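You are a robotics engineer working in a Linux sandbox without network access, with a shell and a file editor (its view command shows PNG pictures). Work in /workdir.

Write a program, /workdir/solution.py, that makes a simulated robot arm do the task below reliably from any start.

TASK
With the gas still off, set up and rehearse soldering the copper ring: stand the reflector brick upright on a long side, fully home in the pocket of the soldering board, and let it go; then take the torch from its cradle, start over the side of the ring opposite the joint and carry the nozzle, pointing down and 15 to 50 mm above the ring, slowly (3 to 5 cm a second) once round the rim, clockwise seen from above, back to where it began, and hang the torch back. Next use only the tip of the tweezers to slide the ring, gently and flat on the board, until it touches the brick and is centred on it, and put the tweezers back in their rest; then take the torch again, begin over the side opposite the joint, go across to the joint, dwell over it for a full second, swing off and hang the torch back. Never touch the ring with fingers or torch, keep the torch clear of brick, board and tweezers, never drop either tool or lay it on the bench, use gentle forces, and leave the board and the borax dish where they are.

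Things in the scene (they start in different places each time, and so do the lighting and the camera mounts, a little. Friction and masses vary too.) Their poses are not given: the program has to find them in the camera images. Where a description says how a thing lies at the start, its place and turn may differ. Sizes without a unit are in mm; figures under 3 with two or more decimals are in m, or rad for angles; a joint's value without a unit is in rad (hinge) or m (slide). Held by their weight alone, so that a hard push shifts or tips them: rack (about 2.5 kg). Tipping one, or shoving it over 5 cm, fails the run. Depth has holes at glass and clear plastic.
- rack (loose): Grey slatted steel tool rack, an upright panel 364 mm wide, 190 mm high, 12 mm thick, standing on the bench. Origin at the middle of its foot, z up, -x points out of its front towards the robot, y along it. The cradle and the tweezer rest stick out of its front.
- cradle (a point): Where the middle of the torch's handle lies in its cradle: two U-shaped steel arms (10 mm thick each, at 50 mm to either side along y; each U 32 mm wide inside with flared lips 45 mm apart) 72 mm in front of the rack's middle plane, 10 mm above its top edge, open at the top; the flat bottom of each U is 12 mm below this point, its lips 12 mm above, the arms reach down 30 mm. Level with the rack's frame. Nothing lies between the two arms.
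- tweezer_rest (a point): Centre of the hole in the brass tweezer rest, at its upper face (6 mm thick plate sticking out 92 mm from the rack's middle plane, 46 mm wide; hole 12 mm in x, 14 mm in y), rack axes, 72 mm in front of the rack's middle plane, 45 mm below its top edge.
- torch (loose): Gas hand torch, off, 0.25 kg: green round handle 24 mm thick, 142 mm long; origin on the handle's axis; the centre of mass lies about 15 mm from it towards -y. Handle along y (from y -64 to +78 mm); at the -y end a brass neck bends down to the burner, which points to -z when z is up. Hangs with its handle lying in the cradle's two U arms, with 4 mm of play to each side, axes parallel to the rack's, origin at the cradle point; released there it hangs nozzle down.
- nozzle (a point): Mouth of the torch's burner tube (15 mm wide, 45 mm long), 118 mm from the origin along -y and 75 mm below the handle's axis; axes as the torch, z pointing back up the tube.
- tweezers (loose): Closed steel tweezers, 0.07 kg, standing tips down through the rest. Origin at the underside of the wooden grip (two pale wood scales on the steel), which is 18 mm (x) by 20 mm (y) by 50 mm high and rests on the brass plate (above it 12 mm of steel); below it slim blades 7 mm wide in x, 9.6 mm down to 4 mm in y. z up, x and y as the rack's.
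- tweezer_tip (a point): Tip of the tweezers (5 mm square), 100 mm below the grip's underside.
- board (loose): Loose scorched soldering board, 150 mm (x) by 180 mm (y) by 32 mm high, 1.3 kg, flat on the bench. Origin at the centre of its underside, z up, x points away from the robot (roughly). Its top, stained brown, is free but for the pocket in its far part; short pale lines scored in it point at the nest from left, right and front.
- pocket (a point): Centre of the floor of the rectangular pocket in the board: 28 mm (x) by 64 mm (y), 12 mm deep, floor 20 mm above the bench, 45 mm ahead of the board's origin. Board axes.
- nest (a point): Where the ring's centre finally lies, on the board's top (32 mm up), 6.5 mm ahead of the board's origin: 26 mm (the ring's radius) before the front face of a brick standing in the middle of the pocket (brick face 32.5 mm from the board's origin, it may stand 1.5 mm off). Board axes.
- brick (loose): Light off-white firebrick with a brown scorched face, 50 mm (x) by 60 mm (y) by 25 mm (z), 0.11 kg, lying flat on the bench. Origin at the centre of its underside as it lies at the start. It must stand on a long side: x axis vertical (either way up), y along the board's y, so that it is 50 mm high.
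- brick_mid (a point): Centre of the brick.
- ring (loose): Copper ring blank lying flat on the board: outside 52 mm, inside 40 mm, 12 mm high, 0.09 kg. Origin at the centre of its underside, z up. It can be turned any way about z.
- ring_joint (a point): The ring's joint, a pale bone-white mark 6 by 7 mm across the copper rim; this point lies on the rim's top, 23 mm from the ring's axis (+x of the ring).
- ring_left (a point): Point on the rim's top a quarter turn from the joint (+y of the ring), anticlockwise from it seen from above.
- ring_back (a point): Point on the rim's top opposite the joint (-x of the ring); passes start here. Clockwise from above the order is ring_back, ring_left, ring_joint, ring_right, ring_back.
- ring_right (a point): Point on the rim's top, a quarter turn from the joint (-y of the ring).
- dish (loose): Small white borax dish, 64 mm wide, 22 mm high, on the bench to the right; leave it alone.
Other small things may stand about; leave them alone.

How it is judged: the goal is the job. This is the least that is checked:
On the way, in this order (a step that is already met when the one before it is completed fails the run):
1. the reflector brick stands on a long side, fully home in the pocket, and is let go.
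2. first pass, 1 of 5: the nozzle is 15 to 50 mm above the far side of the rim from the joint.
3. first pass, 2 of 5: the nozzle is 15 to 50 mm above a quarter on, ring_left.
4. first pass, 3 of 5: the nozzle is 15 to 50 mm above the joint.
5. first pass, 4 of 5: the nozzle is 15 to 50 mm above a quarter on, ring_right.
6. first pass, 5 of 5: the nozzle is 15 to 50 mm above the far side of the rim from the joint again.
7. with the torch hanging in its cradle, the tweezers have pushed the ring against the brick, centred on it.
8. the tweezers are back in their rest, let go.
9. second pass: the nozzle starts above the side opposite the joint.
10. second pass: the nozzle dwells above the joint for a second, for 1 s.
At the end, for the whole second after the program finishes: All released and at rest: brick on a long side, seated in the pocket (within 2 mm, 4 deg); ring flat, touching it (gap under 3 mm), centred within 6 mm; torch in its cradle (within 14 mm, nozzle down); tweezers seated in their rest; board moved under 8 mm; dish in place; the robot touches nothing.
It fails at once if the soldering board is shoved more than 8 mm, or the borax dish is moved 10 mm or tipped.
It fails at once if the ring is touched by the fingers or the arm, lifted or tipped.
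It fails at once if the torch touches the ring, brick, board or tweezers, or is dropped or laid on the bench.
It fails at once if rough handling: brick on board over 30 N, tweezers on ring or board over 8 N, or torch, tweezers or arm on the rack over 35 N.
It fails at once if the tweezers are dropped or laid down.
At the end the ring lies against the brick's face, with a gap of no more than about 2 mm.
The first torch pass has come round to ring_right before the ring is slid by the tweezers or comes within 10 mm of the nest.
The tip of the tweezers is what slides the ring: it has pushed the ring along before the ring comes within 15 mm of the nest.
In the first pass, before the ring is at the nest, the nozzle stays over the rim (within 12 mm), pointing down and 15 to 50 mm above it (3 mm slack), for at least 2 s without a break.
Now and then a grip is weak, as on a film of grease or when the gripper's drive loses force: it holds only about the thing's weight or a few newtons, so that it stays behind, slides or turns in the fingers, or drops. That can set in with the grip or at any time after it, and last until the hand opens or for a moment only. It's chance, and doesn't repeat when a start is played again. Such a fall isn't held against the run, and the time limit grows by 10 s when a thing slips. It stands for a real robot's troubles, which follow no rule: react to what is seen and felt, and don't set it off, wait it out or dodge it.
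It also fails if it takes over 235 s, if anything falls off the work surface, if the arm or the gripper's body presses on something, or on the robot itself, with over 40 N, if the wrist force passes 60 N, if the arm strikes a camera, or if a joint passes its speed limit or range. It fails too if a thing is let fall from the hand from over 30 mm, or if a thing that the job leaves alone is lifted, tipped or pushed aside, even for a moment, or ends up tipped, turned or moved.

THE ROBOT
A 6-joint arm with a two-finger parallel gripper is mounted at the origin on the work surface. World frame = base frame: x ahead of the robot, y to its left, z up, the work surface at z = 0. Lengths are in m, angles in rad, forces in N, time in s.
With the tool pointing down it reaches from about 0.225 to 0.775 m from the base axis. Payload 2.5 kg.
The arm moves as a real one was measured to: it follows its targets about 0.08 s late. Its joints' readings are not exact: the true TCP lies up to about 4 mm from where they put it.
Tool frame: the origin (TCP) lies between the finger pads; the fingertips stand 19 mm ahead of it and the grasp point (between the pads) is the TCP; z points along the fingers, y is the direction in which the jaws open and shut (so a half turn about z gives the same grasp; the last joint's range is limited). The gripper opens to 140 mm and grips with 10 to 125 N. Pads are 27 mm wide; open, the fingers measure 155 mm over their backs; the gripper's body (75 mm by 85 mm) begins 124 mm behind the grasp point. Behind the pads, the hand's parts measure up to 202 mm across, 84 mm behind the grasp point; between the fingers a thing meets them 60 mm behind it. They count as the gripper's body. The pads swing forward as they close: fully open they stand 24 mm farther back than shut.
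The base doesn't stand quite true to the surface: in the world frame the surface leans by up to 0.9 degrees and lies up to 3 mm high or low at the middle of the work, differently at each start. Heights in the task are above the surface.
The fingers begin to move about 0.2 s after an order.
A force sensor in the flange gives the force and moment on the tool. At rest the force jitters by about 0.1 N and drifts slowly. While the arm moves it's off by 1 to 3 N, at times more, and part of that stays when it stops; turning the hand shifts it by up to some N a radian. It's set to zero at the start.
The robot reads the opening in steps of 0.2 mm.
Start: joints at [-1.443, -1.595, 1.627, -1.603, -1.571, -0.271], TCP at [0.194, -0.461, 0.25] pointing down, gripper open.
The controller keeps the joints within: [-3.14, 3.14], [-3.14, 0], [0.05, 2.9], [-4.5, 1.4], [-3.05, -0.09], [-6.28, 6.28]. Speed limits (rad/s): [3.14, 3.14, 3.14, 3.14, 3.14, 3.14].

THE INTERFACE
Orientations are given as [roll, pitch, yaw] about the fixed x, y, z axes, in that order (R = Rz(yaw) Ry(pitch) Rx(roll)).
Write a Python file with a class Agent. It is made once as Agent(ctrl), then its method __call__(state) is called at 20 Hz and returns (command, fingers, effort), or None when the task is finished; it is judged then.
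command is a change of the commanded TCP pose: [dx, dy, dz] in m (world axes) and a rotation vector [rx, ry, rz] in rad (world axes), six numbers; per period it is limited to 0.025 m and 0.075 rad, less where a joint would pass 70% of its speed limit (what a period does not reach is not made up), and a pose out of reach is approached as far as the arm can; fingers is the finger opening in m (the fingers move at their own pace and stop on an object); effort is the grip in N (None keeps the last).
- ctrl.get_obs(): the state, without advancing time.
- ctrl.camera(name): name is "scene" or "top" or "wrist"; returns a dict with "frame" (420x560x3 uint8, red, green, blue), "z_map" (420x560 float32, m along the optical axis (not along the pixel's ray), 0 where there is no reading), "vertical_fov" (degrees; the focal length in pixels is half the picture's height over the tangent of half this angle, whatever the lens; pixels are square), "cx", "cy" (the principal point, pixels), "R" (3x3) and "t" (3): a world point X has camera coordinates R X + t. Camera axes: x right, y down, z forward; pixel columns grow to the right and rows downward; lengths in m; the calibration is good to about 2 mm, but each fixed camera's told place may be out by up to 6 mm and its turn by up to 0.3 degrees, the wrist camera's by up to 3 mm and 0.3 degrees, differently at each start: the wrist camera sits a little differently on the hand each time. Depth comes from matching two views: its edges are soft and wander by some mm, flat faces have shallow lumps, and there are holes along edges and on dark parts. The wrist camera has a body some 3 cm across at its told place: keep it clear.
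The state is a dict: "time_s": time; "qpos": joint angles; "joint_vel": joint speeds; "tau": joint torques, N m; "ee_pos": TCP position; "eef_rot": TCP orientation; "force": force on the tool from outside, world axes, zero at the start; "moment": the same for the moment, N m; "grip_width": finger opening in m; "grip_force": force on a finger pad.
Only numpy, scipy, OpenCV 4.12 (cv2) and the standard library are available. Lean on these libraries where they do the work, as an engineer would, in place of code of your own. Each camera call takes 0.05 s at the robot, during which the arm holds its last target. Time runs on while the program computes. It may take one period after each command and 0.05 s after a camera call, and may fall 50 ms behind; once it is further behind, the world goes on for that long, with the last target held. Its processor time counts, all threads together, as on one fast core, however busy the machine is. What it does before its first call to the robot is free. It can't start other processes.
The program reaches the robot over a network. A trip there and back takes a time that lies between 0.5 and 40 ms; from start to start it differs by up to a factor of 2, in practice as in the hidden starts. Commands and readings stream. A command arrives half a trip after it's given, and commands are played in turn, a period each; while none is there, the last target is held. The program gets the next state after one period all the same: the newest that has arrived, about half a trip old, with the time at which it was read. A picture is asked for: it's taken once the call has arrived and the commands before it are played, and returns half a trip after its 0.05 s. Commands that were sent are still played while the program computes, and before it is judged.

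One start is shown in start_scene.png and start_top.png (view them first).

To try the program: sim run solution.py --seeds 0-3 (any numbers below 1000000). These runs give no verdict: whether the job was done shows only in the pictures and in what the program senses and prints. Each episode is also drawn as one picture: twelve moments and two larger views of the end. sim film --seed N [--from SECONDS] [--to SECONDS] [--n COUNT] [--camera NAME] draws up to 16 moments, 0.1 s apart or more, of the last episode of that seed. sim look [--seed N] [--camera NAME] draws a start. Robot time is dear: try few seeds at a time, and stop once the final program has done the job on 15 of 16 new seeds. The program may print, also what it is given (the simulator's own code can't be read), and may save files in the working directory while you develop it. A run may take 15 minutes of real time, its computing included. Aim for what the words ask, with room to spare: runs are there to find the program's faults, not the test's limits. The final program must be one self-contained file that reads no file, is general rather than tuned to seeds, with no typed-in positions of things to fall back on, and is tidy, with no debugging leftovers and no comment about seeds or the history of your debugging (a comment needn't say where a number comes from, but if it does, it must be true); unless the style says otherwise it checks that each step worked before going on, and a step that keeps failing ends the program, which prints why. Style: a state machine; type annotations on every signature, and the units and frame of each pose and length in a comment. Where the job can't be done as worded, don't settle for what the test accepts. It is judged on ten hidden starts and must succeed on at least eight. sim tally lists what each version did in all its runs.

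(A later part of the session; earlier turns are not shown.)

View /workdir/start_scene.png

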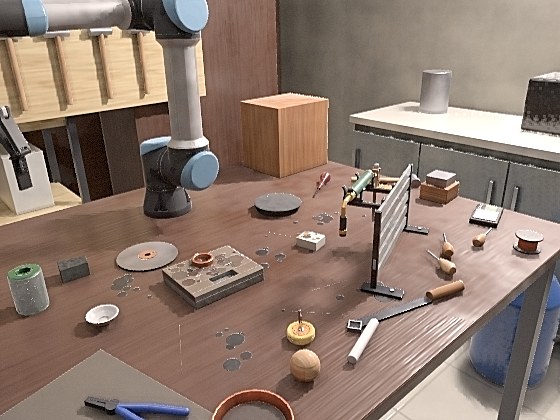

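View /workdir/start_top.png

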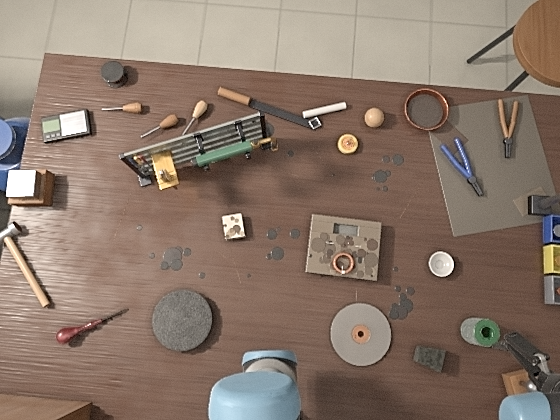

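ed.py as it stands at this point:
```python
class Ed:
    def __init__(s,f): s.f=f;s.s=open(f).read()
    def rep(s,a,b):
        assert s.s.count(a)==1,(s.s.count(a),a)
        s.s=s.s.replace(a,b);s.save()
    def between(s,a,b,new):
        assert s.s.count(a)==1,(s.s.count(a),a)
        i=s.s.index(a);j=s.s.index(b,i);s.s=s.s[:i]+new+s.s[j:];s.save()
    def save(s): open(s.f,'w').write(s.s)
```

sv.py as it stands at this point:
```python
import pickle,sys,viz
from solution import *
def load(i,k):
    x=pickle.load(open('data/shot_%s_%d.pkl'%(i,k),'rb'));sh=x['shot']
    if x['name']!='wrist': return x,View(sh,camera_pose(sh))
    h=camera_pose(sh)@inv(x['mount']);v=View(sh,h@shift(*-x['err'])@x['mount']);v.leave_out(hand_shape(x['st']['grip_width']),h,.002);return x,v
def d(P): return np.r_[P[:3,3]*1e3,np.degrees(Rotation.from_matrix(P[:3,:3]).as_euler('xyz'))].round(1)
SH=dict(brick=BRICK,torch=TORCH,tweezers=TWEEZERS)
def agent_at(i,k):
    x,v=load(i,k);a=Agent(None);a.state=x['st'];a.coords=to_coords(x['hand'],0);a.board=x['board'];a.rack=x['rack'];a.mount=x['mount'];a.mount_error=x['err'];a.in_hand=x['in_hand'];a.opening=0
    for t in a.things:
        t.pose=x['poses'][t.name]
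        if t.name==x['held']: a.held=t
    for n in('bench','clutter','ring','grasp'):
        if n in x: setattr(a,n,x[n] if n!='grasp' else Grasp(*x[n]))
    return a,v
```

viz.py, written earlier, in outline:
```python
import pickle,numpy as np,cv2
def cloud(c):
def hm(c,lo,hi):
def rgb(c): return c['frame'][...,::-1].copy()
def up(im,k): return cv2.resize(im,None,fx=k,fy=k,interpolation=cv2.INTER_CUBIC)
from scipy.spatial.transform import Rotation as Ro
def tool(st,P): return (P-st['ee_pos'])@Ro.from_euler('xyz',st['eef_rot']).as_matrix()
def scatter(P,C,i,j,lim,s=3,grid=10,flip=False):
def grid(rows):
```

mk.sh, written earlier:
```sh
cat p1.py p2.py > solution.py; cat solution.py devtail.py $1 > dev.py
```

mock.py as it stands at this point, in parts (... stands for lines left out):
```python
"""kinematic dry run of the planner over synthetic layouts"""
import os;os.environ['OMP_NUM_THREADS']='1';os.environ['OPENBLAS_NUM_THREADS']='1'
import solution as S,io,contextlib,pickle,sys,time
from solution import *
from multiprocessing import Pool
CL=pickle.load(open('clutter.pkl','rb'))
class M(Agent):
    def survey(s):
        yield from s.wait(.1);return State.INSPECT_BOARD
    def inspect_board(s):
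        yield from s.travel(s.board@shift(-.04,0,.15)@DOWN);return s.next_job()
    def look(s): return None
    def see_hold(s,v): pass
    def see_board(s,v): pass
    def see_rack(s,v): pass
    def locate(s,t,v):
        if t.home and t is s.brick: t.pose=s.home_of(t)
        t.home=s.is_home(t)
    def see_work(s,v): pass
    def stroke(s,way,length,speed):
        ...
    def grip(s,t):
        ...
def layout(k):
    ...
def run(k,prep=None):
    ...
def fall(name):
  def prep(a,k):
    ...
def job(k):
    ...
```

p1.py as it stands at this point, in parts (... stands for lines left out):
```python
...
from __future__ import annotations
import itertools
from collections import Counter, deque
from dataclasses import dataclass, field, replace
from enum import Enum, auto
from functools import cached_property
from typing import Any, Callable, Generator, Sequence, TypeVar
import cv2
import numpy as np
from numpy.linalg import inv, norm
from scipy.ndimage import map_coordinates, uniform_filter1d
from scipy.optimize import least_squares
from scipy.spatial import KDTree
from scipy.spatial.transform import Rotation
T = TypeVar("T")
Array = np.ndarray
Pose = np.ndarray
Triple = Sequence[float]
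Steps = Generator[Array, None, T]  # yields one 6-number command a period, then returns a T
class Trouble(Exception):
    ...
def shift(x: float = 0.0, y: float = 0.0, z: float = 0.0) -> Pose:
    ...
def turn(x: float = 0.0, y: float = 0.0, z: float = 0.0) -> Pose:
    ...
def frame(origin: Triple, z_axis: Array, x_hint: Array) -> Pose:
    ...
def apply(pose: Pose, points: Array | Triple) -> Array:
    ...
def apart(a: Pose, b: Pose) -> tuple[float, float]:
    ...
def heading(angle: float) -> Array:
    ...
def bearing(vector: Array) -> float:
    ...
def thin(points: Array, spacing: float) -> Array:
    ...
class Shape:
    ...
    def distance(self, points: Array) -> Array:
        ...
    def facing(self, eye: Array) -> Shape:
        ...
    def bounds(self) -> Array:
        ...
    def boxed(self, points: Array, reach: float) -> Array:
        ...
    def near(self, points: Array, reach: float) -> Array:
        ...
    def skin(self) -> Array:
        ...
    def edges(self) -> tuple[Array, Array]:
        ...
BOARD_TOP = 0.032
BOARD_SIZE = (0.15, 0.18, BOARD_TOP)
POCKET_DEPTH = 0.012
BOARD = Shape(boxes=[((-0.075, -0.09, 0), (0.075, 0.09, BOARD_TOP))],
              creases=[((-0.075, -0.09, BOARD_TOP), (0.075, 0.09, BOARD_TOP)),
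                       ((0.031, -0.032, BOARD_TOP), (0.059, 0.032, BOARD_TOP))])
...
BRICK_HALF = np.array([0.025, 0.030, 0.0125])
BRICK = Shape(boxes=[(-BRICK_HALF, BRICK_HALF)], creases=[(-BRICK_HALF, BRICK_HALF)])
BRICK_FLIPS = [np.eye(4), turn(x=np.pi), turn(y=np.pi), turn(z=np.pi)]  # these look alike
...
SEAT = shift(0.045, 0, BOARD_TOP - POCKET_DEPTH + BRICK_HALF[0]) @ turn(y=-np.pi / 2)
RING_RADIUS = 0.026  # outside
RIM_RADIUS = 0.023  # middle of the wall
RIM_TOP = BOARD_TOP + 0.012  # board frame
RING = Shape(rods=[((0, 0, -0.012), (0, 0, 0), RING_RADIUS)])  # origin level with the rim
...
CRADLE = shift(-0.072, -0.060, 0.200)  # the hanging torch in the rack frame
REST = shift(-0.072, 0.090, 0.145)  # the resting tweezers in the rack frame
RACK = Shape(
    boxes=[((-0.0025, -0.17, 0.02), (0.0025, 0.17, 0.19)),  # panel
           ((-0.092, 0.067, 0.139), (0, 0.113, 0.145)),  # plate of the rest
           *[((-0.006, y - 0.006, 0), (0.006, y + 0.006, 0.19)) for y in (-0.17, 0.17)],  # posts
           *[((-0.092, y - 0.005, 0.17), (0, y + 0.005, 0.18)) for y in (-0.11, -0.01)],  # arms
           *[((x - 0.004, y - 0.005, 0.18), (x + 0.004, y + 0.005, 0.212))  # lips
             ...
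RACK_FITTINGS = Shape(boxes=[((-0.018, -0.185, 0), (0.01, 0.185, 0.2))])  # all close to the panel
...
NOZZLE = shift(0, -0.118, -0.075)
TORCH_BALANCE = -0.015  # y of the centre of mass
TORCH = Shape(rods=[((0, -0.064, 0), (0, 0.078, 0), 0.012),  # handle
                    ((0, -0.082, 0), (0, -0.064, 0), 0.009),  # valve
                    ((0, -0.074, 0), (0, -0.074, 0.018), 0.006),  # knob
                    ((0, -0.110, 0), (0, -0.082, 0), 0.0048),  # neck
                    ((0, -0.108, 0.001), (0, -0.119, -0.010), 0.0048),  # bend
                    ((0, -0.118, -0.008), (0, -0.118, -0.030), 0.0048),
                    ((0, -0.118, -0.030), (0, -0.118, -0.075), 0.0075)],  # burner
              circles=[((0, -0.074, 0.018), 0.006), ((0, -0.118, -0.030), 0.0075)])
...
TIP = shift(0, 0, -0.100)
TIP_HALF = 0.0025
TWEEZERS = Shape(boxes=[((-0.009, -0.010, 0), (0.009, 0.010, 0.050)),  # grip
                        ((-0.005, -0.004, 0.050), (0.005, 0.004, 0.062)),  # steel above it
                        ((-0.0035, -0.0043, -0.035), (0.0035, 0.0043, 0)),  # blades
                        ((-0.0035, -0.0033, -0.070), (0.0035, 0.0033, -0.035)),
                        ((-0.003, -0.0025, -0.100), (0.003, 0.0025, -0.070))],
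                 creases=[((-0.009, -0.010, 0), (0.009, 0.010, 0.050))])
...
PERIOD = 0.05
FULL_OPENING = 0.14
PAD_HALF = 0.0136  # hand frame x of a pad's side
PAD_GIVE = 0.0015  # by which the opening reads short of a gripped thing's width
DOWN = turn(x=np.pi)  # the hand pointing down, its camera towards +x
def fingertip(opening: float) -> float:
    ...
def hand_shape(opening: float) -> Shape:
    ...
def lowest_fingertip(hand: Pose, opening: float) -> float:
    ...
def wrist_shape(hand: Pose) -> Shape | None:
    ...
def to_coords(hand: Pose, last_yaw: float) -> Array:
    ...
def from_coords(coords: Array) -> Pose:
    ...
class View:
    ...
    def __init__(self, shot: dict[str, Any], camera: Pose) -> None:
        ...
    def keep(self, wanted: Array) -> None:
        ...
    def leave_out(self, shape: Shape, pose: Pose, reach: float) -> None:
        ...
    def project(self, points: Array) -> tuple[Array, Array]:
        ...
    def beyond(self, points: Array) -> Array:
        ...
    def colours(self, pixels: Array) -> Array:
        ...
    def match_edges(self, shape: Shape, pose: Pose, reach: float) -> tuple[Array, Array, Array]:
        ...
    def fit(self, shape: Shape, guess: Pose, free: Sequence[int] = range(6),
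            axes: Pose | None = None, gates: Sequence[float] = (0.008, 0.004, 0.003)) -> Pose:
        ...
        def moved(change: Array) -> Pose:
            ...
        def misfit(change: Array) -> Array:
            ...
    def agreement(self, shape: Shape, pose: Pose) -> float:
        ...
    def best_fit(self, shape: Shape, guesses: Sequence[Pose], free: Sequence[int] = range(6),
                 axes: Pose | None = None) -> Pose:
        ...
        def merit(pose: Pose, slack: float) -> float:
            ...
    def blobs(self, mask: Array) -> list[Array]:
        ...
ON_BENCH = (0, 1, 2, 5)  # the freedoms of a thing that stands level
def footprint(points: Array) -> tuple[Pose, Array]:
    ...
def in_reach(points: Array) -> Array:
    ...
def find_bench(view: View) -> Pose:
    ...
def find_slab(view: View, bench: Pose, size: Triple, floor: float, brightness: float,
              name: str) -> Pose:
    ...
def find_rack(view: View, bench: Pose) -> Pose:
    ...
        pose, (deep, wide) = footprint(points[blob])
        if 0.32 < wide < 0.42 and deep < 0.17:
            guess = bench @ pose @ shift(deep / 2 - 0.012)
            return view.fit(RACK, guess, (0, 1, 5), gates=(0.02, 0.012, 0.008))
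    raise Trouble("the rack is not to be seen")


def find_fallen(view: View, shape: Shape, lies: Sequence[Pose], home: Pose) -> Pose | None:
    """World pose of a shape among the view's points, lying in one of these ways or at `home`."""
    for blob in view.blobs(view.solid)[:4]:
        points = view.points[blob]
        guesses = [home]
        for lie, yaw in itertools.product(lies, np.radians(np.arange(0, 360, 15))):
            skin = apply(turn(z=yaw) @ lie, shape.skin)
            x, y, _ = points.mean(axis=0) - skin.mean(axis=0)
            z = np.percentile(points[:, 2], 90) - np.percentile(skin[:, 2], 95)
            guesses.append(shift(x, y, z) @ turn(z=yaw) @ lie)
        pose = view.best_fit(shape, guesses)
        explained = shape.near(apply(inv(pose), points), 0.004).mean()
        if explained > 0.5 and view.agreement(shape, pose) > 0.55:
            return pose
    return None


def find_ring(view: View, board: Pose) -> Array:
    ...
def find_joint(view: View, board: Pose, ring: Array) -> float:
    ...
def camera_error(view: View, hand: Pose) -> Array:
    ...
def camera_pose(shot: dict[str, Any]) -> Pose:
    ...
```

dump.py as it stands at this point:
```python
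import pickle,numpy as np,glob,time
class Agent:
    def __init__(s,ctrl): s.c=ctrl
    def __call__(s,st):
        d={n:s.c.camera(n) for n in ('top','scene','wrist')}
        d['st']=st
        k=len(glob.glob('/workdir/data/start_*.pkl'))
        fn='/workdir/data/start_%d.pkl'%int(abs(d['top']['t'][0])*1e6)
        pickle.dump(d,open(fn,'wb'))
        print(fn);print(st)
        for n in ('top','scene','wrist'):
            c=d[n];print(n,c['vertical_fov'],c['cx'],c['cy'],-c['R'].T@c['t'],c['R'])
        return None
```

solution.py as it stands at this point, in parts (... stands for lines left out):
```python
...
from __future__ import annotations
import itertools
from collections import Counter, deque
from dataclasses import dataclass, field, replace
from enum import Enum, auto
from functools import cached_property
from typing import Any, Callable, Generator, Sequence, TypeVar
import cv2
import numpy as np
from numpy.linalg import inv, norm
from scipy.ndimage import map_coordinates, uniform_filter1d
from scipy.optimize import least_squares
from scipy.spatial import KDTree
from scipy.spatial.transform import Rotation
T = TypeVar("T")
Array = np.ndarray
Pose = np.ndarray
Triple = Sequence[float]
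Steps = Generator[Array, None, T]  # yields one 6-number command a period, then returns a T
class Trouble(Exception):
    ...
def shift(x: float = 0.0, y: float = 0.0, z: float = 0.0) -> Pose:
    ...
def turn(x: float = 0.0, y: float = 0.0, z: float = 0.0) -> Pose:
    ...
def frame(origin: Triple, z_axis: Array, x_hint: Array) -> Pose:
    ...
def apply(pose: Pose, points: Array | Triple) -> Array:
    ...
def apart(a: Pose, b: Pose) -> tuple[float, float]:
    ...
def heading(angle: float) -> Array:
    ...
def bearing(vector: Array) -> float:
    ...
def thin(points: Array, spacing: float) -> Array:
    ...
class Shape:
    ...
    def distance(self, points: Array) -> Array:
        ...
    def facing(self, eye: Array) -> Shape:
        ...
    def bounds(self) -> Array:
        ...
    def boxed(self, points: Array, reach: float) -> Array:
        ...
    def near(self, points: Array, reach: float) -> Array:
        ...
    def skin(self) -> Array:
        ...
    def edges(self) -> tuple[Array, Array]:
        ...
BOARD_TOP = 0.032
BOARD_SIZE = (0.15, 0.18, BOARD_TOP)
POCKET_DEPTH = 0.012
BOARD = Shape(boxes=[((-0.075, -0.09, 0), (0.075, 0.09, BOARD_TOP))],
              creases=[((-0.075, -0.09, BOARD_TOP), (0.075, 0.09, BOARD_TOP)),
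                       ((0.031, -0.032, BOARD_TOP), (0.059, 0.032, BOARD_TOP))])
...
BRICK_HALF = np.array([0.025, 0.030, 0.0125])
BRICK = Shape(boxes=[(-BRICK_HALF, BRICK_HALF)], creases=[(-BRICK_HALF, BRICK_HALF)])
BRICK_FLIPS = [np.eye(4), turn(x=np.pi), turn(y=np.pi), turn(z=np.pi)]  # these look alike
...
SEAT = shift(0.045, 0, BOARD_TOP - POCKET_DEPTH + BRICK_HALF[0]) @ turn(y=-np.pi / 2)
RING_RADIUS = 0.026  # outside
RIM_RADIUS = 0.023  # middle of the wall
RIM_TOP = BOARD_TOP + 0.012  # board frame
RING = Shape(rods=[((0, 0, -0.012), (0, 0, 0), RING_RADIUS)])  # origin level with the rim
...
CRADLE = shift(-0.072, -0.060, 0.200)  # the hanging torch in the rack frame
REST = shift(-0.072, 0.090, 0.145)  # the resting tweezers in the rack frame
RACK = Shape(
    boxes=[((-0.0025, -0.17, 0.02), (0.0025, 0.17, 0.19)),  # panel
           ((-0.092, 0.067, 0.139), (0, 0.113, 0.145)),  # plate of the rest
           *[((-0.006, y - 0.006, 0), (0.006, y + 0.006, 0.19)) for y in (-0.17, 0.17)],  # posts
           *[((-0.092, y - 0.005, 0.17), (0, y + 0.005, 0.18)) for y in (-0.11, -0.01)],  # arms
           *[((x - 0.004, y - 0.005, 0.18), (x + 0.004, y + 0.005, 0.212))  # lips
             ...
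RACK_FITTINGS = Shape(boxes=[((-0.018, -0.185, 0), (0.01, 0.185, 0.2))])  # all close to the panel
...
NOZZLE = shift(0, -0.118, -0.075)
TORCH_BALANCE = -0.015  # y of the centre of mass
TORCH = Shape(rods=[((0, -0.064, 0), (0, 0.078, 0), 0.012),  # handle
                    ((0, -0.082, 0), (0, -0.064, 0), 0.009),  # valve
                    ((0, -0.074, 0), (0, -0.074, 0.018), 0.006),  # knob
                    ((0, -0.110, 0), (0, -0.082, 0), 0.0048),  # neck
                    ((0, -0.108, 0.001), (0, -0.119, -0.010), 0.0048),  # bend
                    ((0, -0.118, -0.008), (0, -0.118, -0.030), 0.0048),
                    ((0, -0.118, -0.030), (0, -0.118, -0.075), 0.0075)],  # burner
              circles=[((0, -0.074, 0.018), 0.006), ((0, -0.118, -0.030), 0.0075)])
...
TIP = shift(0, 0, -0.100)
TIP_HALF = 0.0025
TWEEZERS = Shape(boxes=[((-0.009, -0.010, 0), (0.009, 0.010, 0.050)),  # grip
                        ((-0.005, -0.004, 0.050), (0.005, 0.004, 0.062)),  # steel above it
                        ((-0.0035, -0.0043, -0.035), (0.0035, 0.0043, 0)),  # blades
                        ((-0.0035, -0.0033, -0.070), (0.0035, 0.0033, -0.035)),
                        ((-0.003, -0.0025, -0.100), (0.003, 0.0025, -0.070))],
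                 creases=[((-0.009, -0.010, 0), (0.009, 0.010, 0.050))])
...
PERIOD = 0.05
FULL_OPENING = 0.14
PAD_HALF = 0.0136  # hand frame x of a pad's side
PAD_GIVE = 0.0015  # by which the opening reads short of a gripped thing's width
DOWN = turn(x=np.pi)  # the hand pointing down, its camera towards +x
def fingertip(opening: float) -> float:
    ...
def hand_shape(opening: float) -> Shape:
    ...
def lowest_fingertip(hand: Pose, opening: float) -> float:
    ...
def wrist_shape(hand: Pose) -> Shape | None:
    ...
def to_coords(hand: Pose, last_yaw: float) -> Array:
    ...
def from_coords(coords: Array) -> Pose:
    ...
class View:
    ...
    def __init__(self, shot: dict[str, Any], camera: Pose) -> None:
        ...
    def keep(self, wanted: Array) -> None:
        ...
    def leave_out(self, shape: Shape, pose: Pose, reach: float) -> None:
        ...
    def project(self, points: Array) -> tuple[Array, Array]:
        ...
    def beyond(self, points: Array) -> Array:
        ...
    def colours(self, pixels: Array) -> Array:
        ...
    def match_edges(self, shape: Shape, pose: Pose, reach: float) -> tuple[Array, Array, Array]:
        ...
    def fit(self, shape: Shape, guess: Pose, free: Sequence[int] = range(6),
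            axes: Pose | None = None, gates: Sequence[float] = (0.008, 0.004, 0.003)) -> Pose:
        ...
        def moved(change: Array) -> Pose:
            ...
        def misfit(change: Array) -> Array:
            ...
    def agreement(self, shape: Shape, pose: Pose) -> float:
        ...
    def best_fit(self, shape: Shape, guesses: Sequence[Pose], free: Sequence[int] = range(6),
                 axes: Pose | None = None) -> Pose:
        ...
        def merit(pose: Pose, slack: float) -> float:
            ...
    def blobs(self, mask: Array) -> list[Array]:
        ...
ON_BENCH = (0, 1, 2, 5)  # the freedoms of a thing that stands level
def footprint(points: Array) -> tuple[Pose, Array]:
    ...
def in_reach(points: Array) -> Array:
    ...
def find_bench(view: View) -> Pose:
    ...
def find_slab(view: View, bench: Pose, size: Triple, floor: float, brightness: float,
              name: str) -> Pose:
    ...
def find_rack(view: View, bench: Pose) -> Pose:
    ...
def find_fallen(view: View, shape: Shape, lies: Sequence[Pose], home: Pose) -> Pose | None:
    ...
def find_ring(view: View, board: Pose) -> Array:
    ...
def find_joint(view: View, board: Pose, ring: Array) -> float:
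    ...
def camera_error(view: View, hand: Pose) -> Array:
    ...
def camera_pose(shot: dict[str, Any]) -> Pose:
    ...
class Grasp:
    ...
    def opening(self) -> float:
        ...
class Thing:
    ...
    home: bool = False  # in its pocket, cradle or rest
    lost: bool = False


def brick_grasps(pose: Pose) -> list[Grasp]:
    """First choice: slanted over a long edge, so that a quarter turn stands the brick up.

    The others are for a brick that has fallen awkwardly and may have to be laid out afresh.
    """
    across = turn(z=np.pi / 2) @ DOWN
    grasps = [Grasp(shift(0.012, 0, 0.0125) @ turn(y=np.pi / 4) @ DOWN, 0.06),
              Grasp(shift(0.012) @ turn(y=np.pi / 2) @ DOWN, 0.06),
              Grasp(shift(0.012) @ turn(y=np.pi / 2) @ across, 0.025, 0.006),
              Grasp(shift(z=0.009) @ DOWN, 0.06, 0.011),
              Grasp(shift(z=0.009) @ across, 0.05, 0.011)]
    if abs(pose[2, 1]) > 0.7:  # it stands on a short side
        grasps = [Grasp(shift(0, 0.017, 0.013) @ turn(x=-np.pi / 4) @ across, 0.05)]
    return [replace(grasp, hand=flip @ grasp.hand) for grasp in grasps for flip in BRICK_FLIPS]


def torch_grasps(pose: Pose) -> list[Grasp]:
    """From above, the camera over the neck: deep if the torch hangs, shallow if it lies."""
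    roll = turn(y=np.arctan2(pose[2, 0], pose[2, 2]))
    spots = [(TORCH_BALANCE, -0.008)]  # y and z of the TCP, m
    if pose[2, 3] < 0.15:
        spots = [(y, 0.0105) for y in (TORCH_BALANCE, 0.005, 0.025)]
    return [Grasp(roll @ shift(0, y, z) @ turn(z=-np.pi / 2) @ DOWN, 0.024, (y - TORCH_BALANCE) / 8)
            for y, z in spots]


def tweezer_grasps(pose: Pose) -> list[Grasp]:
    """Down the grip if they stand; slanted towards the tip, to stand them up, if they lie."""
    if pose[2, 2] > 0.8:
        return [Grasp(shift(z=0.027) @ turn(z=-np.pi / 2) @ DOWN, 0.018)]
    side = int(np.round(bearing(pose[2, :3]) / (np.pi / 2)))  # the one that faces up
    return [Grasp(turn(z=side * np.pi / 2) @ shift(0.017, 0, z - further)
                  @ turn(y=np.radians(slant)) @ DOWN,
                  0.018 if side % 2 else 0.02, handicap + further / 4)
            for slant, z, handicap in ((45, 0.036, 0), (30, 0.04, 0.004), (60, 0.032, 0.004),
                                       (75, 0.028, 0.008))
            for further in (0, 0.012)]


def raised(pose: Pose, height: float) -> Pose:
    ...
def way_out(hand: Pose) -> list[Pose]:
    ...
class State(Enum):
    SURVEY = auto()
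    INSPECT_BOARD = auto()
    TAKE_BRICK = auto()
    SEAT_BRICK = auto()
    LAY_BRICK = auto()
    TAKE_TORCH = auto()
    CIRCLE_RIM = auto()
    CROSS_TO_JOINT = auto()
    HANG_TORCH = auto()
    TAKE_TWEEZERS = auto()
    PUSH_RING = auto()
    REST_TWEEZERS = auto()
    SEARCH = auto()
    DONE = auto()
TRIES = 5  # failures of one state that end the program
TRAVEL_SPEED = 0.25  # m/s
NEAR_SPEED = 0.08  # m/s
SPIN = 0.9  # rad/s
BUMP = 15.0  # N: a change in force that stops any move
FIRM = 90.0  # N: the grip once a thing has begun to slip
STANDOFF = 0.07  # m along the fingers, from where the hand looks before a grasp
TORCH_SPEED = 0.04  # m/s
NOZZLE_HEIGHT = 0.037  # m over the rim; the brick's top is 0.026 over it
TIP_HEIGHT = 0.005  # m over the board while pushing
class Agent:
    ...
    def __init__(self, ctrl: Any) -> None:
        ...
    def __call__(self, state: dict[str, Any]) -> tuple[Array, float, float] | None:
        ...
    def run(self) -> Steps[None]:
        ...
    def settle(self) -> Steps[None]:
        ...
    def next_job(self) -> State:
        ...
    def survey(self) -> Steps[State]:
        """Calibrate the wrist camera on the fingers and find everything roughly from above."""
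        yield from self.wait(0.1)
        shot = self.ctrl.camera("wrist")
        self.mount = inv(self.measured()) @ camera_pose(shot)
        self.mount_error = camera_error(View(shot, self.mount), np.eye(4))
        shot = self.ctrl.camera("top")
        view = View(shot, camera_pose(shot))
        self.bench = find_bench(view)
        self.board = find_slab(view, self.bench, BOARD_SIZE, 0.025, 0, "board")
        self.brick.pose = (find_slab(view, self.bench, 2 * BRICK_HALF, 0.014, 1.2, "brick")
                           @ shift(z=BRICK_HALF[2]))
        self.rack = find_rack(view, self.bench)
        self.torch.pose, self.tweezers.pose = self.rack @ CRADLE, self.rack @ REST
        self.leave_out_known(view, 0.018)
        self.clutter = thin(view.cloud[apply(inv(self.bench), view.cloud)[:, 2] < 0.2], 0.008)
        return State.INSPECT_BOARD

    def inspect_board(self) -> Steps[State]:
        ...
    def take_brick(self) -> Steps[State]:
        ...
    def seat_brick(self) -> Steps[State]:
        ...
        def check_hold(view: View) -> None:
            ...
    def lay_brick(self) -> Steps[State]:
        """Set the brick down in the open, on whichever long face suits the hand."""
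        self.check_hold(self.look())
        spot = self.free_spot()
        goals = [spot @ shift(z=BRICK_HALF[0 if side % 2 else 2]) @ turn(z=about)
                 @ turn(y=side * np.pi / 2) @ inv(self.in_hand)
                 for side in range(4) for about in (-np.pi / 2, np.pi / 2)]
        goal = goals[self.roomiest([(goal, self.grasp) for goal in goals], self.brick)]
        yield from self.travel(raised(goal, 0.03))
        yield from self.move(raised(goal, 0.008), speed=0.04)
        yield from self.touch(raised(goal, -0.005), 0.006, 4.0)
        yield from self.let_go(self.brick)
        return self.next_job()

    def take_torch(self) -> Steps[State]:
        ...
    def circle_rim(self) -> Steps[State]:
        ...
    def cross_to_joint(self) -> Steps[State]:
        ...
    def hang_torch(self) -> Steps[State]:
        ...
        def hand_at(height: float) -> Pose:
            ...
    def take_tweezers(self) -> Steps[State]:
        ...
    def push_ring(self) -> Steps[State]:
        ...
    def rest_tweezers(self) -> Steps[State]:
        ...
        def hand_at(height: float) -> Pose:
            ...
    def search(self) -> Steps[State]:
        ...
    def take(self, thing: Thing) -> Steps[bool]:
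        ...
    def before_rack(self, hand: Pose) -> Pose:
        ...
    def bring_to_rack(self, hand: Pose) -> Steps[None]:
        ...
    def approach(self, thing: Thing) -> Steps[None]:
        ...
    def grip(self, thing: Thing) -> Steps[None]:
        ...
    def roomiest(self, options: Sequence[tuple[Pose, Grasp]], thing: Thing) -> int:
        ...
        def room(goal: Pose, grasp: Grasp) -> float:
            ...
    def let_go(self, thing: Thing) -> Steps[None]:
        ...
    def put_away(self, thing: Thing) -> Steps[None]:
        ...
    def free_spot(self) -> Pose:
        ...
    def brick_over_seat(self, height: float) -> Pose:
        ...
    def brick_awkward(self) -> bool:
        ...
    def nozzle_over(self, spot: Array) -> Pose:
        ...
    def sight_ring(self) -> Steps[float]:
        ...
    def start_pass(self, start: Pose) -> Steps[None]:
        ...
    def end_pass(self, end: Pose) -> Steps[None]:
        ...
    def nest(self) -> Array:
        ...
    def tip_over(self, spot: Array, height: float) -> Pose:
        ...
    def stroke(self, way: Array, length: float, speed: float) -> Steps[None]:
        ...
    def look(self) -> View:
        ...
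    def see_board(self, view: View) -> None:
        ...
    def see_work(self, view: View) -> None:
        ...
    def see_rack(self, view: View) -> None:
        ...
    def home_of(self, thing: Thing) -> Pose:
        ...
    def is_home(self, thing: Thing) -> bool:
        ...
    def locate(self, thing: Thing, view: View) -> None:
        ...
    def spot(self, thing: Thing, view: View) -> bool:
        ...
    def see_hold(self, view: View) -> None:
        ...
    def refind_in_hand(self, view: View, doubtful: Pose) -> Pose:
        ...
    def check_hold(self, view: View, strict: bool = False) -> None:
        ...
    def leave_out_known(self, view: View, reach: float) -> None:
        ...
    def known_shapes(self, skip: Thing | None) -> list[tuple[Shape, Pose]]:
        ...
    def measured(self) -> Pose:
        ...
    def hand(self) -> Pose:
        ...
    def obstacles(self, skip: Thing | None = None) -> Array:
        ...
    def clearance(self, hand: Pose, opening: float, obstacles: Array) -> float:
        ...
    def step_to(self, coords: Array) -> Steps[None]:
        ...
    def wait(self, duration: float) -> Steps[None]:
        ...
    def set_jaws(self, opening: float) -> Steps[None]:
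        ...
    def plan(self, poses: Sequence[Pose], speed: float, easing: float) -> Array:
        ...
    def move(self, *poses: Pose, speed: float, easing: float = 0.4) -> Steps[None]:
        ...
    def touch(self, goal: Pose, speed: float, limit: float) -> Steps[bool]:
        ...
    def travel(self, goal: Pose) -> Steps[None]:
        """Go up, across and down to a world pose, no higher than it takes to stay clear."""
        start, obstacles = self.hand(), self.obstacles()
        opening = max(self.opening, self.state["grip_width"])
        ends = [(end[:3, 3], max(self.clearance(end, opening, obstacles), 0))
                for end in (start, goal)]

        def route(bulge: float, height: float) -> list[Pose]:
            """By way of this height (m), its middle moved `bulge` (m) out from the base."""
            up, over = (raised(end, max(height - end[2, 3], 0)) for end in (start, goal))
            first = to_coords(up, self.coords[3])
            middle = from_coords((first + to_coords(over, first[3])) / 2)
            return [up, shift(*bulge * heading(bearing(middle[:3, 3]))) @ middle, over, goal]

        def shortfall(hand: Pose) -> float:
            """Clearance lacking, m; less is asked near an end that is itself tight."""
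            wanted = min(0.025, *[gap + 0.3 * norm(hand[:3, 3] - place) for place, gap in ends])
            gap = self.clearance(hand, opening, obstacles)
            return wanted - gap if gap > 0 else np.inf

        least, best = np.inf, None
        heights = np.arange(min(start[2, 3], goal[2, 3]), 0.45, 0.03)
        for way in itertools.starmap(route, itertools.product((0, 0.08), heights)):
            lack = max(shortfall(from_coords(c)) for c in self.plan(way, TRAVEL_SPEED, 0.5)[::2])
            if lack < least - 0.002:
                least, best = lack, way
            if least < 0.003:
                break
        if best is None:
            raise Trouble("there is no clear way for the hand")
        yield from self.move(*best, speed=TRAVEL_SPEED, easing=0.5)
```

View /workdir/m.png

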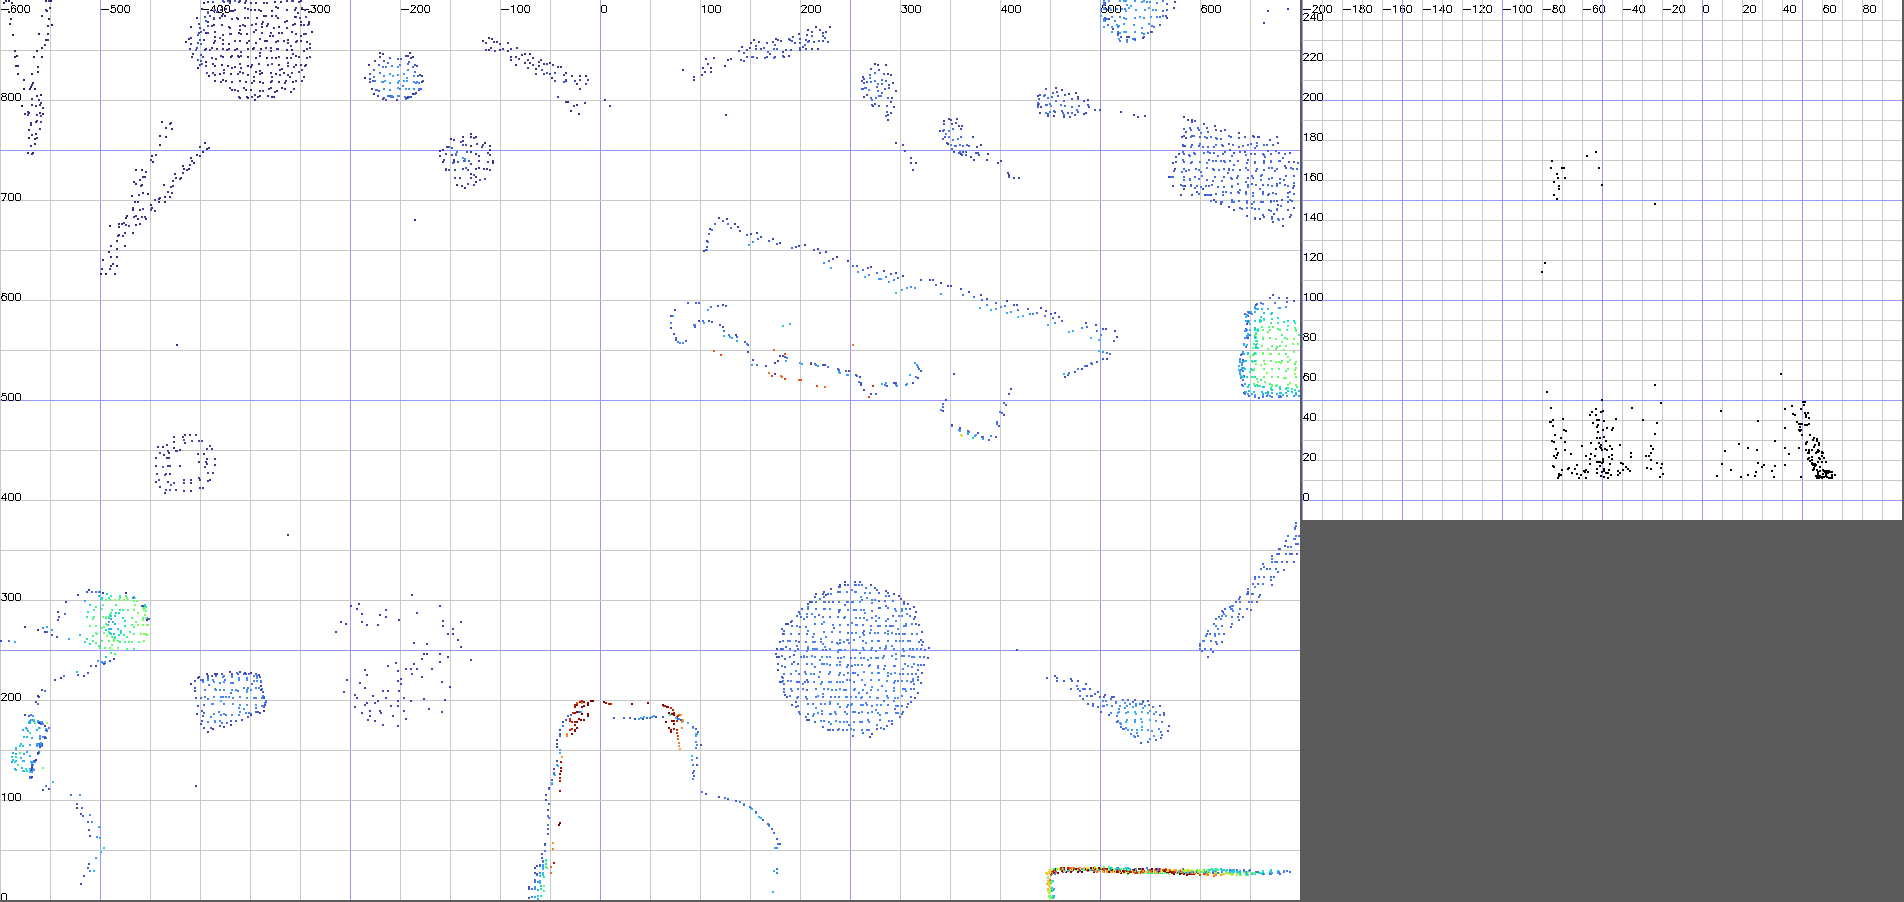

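```bash
cd /workdir; python3 - <<'E'
from ed import *
e=Ed('p2.py')
e.between("        self.leave_out_known(view, 0.018)","        return State.INSPECT",'''        self.leave_out_known(view, 0.018)
        self.clutter = find_clutter(view, self.bench)
''')
e.rep('''opening = max(self.opening, self.state["grip_width"])''','''opening = self.opening or self.state["grip_width"]''')
e=Ed('p1.py')
e.rep("def find_fallen(",'''def find_clutter(view: View, bench: Pose) -> Array:
    """World points (m) on the low things left in a view from above.

    Depth smears along the outlines of the rack and the robot, so those are cut out widely.
    """
    tall = (view.depth > 0) & (apply(inv(bench), view.points)[..., 2] > 0.13)
    low = view.solid & (cv2.dilate(tall.astype(np.uint8), np.ones((11, 11), np.uint8)) == 0)
    return thin(view.points[low & (cv2.medianBlur(low.astype(np.uint8), 3) > 0)], 0.008)


def find_fallen(''')
e=Ed('mock.py')
e.rep("if t.home and t is s.brick: t.pose=s.home_of(t)","if t.home and t is not s.tweezers: t.pose=s.home_of(t)")
E
sh mk.sh; cat > t6.py <<'E'
from sv import *
import glob
ims=[]
for f in sorted(glob.glob('data/start_*')):
    sh=pickle.load(open(f,'rb'))['top'];a=Agent(None);view=View(sh,camera_pose(sh));a.bench=find_bench(view);a.board=find_slab(view,a.bench,BOARD_SIZE,.025,0,'');a.brick.pose=find_slab(view,a.bench,2*BRICK_HALF,.014,1.2,'')@shift(z=.0125)
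    a.rack=find_rack(view,a.bench);a.torch.pose,a.tweezers.pose=a.rack@CRADLE,a.rack@REST;a.leave_out_known(view,.018);C=find_clutter(view,a.bench)
    ims.append(viz.scatter(C,cv2.applyColorMap(np.clip(C[:,2]/.2*255,0,255).astype(np.uint8),cv2.COLORMAP_TURBO)[:,0],1,0,((-600,700),(0,900)),s=.5,grid=100))
pickle.dump(C,open('clutter.pkl','wb'));cv2.imwrite('m.png',viz.grid([ims[:3],ims[3:]]))
E
python3 t6.py; python3 mock.py 0 160; for m in brick torch tweezers; do echo == $m; python3 mock.py 0 60 $m; done
```

View /workdir/m.png

```text
[("[('brick', 0.0), ('torch', 0.0), ('tweezers', 0.0)]", 158), ('[]', 2)]
gave up 2 of 160
28 4 1.0 0 [] 2.7 s, TAKE_BRICK: the hand has no way to get at the brick GAVEUP
144 4 1.0 0 [] 2.3 s, TAKE_BRICK: the hand has no way to get at the brick GAVEUP
t [  4. 106. 112.] gap [0.0091 0.0091 0.0091] yaw 2.1 q1v 1.1
== brick
[("[('brick', 0.0), ('torch', 0.0), ('tweezers', 0.0)]", 34), ("[('brick', 0.0)]", 15), ("[('brick', 0.0), ('brick', 0.0), ('torch', 0.0)]", 4), ('[]', 3), ("[('brick', 0.011), ('brick', 0.0), ('torch', 0.0)]", 3), ("[('brick', 0.006), ('torch', 0.0), ('tweezers', 0.0)]", 1)]
gave up 18 of 60
0 125 0.0091 100.8 [('brick', 0.0, 45), ('brick', 0.0, 45)] 11.7 s, SEAT_BRICK: the brick is held so that the hand would foul the board 
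5 124 0.0091 98.7 [('brick', 0.0, 45), ('brick', 0.0, 45)] 9.8 s, SEAT_BRICK: the brick is held so that the hand would foul the board 
7 4 1.0 0 [] 2.6 s, TAKE_BRICK: the hand has no way to get at the brick GAVEUP
8 118 0.0091 93.9 [('brick', 0.011, 0), ('brick', 0.0, 45)] 10.7 s, SEAT_BRICK: the brick is held so that the hand would foul the board 
10 23 0.0056 21.5 [('brick', 0.0, 45)] 11.6 s, SEAT_BRICK: the brick is held so that the hand would foul the board GAVEUP
11 124 0.0091 99.9 [('brick', 0.011, 0), ('brick', 0.0, 45)] 11.0 s, SEAT_BRICK: the brick is held so that the hand would foul the board 
12 122 0.0091 97.2 [('brick', 0.011, 0), ('brick', 0.0, 45)] 9.1 s, SEAT_BRICK: the brick is held so that the hand would foul the board 
13 12 0.0544 3.9 [('brick', 0.0, 45)] 10.1 s, SEAT_BRICK: the brick is held so that the hand would foul the board GAVEUP
14 13 1.0 0 [('brick', 0.0, 45)] 11.8 s, SEAT_BRICK: the brick is held so that the hand would foul the board GAVEUP
18 12 0.0921 4.8 [('brick', 0.0, 45)] 11.0 s, SEAT_BRICK: the brick is held so that the hand would foul the board GAVEUP
19 12 0.0408 7.9 [('brick', 0.0, 45)] 10.8 s, SEAT_BRICK: the brick is held so that the hand would foul the board GAVEUP
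23 4 1.0 0 [] 2.6 s, TAKE_BRICK: the hand has no way to get at the brick GAVEUP
26 4 1.0 0 [] 2.3 s, TAKE_BRICK: the hand has no way to get at the brick GAVEUP
32 11 0.0557 8.9 [('brick', 0.0, 45)] 9.4 s, SEAT_BRICK: the brick is held so that the hand would foul the board GAVEUP
t [  4. 104. 129.] gap [0.0056 0.0091 0.0091] yaw 3.2 q1v 1.2
== torch
[("[('torch', 0.0)]", 47), ('[]', 7), ("[('torch', 0.005)]", 4), ("[('torch', 0.003)]", 2)]
gave up 10 of 60
1 4 1.0 0 [] 2.7 s, TAKE_TORCH: the hand has no way to get at the torch GAVEUP
2 24 0.0015 8.1 [('torch', 0.0, 0)] Done at 24.4 s. 
7 13 0.0189 7.2 [('torch', 0.0, 0)] 11.7 s, HANG_TORCH: there is no clear way for the hand GAVEUP
9 4 1.0 0 [] 2.4 s, TAKE_TORCH: the hand has no way to get at the torch GAVEUP
15 12 1.0 0 [('torch', 0.005, 0)] 10.3 s, HANG_TORCH: there is no clear way for the hand GAVEUP
23 4 1.0 0 [] 2.6 s, TAKE_TORCH: the hand has no way to get at the torch GAVEUP
30 4 1.0 0 [] 2.3 s, TAKE_TORCH: the hand has no way to get at the torch GAVEUP
32 4 1.0 0 [] 2.4 s, TAKE_TORCH: the hand has no way to get at the torch GAVEUP
34 4 1.0 0 [] 2.5 s, TAKE_TORCH: the hand has no way to get at the torch GAVEUP
41 11 0.0093 4.2 [('torch', 0.0, 0)] 9.3 s, HANG_TORCH: there is no clear way for the hand GAVEUP
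59 4 1.0 0 [] 2.6 s, TAKE_TORCH: the hand has no way to get at the torch GAVEUP
t [ 4. 19. 25.] gap [0.0015 0.0054 0.0184] yaw 3.4 q1v 0.6
== tweezers
[("[('tweezers', 0.0)]", 23), ('[]', 14), ("[('tweezers', 0.008)]", 9), ("[('tweezers', 0.004)]", 6), ("[('tweezers', 0.007)]", 4), ("[('tweezers', 0.011)]", 3), ("[('tweezers', 0.003)]", 1)]
gave up 17 of 60
2 24 0.0017 7.2 [('tweezers', 0.0, 45)] Done at 24.2 s. 
4 23 0.0005 21.0 [('tweezers', 0.011, 15)] Done at 23.4 s. 
8 23 0.0001 21.0 [('tweezers', 0.007, 30)] Done at 23.5 s. 
9 4 1.0 0 [] 2.4 s, TAKE_TWEEZERS: the hand has no way to get at the tweezers GAVEUP
11 10 1.0 0 [('tweezers', 0.008, 15)] 8.7 s, REST_TWEEZERS: there is no clear way for the hand GAVEUP
13 4 1.0 0 [] 2.5 s, TAKE_TWEEZERS: the hand has no way to get at the tweezers GAVEUP
15 4 1.0 0 [] 2.6 s, TAKE_TWEEZERS: the hand has no way to get at the tweezers GAVEUP
17 4 1.0 0 [] 2.4 s, TAKE_TWEEZERS: the hand has no way to get at the tweezers GAVEUP
18 24 0.0001 21.6 [('tweezers', 0.007, 30)] Done at 24.1 s. 
19 4 1.0 0 [] 2.6 s, TAKE_TWEEZERS: the hand has no way to get at the tweezers GAVEUP
21 24 -1.0 23.1 [('tweezers', 0.011, 15)] Done at 24.0 s. 
23 4 1.0 0 [] 2.6 s, TAKE_TWEEZERS: the hand has no way to get at the tweezers GAVEUP
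30 4 1.0 0 [] 2.3 s, TAKE_TWEEZERS: the hand has no way to get at the tweezers GAVEUP
31 4 1.0 0 [] 2.4 s, TAKE_TWEEZERS: the hand has no way to get at the tweezers GAVEUP
t [ 4. 23. 25.] gap [-1.00e+00  1.00e-04  1.49e-02] yaw 3.7 q1v 1.2
```

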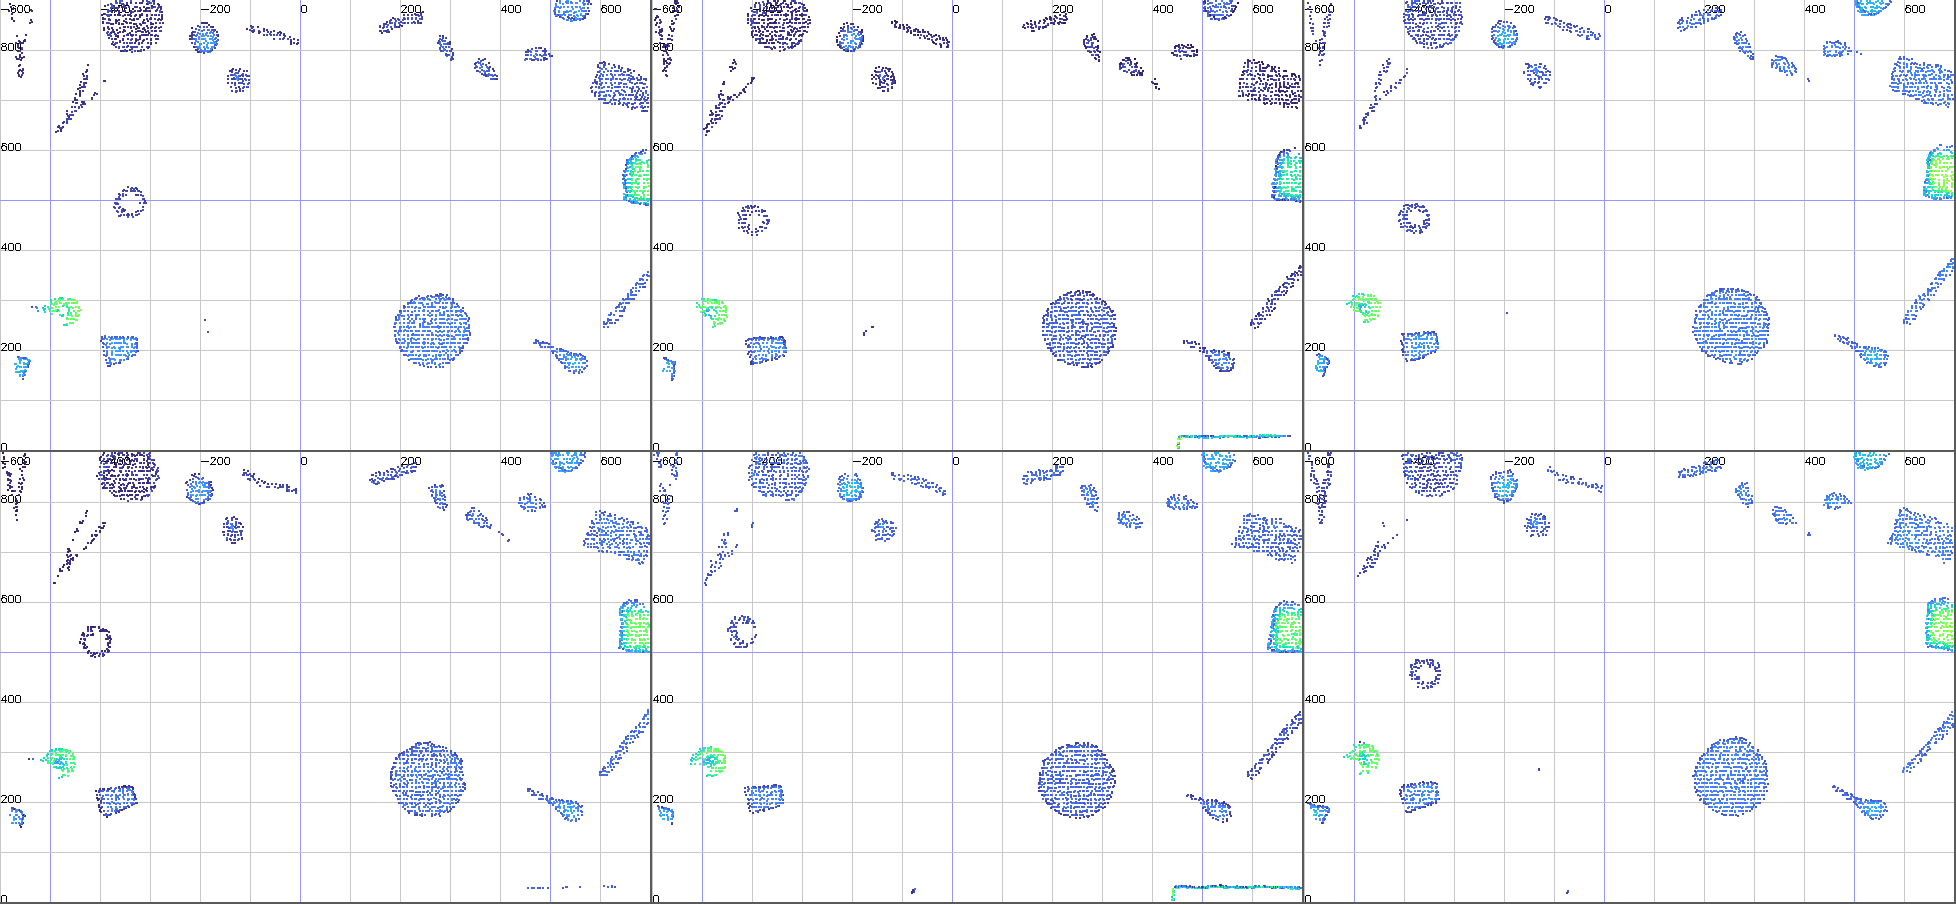

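```bash
cd /workdir; python3 - <<'E'
from ed import *
e=Ed('p2.py')
e.between("    The others are for a brick","    if abs(pose[2, 1])",'''    The others are for a brick that is hemmed in or has fallen; it may have to be laid out afresh.
    """
    across = turn(z=np.pi / 2) @ DOWN
    grasps = [Grasp(shift(0.012, 0, 0.0125) @ turn(y=np.pi / 4) @ DOWN, 0.06),
              Grasp(shift(0.012) @ turn(y=np.pi / 2) @ DOWN, 0.06),
              Grasp(shift(0.012) @ turn(y=np.pi / 2) @ across, 0.025, 0.006),
              Grasp(shift(z=0.009) @ DOWN, 0.06, 0.009),
              *[Grasp(shift(0, -0.015 * slant, 0.009 + 0.01 * abs(slant)) @ turn(x=slant) @ across,
                      0.05, 0.009 + 0.002 * abs(slant)) for slant in (0, -0.5, 0.5)]]
''')
e.between("    spots = [(TORCH_BALANCE","def tweezer_grasps",'''    ways = [(TORCH_BALANCE, -0.008, 0.0)]  # y and z of the TCP (m), slant along the handle (rad)
    if pose[2, 3] < 0.15:
        ways = [(y, 0.0105, 0) for y in (TORCH_BALANCE, 0.005, 0.025)]
        ways += [(y, 0.0135, slant) for y in (TORCH_BALANCE, 0.015) for slant in (-0.4, 0.4)]
    return [Grasp(roll @ shift(0, y, z) @ turn(x=slant) @ turn(z=-np.pi / 2) @ DOWN, 0.024,
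                  (y - TORCH_BALANCE) / 8 + abs(slant) / 50) for y, z, slant in ways]


''')
e.between("        goals = [spot @","        yield from self.travel(raised(goal, 0.03))",'''        options = [(spot @ shift(z=BRICK_HALF[0 if side % 2 else 2]) @ turn(z=yaw)
                    @ turn(y=side * np.pi / 2) @ inv(self.in_hand),
                    replace(self.grasp, handicap=0.01 * abs(np.cos(yaw))))
                   for side in range(4) for yaw in np.radians(np.arange(0, 360, 45))]
        goal, _ = options[self.roomiest(options, self.brick)]
''')
e.rep("Set the brick down in the open, on whichever long face suits the hand.","Set the brick down in the open on a long face, pointing at the base if the hand can.")
E
sh mk.sh;  python3 mock.py 0 200; for m in brick torch; do echo == $m; python3 mock.py 0 60 $m | grep -E 'GAVEUP|gave'; done
cat > t7.py <<'E'
from mock import *
import viz
def tr(s,goal):
    try: yield from Agent.travel(s,goal)
    except Trouble:
        ob=s.obstacles();sys.stderr.write(str((s.coords.round(2),to_coords(goal,s.coords[3]).round(2),s.clearance(s.hand(),.02,ob),s.clearance(goal,.02,ob)))+'\n');raise SystemExit
M.travel=tr
for k in map(int,sys.argv[2:]):
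    try: run(k,fall(sys.argv[1]))
    except SystemExit: pass
E
python3 t7.py torch 7 15 41; python3 t7.py tweezers 11
```

```text
[("[('brick', 0.0), ('torch', 0.0), ('tweezers', 0.0)]", 195), ("[('brick', 0.01), ('brick', 0.0), ('torch', 0.0)]", 3), ("[('brick', 0.01), ('brick', 0.009), ('brick', 0.0)]", 1), ("[('brick', 0.009), ('brick', 0.0), ('torch', 0.0)]", 1)]
gave up 0 of 200
28 143 0.0091 118.8 [('brick', 0.01, 29), ('brick', 0.009, 0)] 12.8 s, SEAT_BRICK: the brick is held so that the hand would foul the board 
52 121 0.0091 96.6 [('brick', 0.009, 0), ('brick', 0.0, 45)] 9.6 s, SEAT_BRICK: the brick is held so that the hand would foul the board 
118 124 0.0091 99.3 [('brick', 0.01, 29), ('brick', 0.0, 45)] 11.9 s, SEAT_BRICK: the brick is held so that the hand would foul the board 
144 128 0.0091 102.3 [('brick', 0.01, 29), ('brick', 0.0, 45)] 11.5 s, SEAT_BRICK: the brick is held so that the hand would foul the board 
174 123 0.0091 98.7 [('brick', 0.01, 29), ('brick', 0.0, 45)] 11.9 s, SEAT_BRICK: the brick is held so that the hand would foul the board 
t [101. 106. 143.] gap [0.0091 0.0091 0.0091] yaw 3.2 q1v 1.1
== brick
gave up 3 of 60
7 4 1.0 0 [] 2.6 s, TAKE_BRICK: the hand has no way to get at the brick GAVEUP
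23 4 1.0 0 [] 2.6 s, TAKE_BRICK: the hand has no way to get at the brick GAVEUP
26 4 1.0 0 [] 2.3 s, TAKE_BRICK: the hand has no way to get at the brick GAVEUP
== torch
gave up 6 of 60
7 13 0.0189 7.2 [('torch', 0.0, 0)] 11.7 s, HANG_TORCH: there is no clear way for the hand GAVEUP
15 12 1.0 0 [('torch', 0.005, 0)] 10.3 s, HANG_TORCH: there is no clear way for the hand GAVEUP
30 11 0.0425 6.3 [('torch', 0.008, 23)] 9.3 s, HANG_TORCH: there is no clear way for the hand GAVEUP
32 11 0.0312 9.0 [('torch', 0.012, 23)] 9.4 s, HANG_TORCH: there is no clear way for the hand GAVEUP
34 12 0.0296 7.5 [('torch', 0.012, 23)] 10.6 s, HANG_TORCH: there is no clear way for the hand GAVEUP
41 11 0.0093 4.2 [('torch', 0.0, 0)] 9.3 s, HANG_TORCH: there is no clear way for the hand GAVEUP
(array([ 0.48,  0.12,  0.09, -2.83,  0.  ,  0.  ]), array([ 0.53,  0.18,  0.26, -1.1 ,  0.34, -0.67]), 0.015533594182554547, 0.025829214001622254)
(array([ 0.45,  0.04,  0.09,  1.64,  0.  , -0.  ]), array([ 0.48,  0.26,  0.26, -1.37,  0.15, -0.73]), 0.041581898860106006, 0.020264768657869213)
(array([ 0.59,  0.12,  0.09, -0.27, -0.  ,  0.  ]), array([ 0.5 ,  0.2 ,  0.26, -1.29, -0.04,  0.14]), 0.0033319651787581204, 0.06)
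(array([ 0.35,  0.  ,  0.1 ,  0.62,  0.15, -0.21]), array([ 0.43,  0.3 ,  0.3 ,  3.64,  0.62, -1.15]), 0.06, -inf)
```

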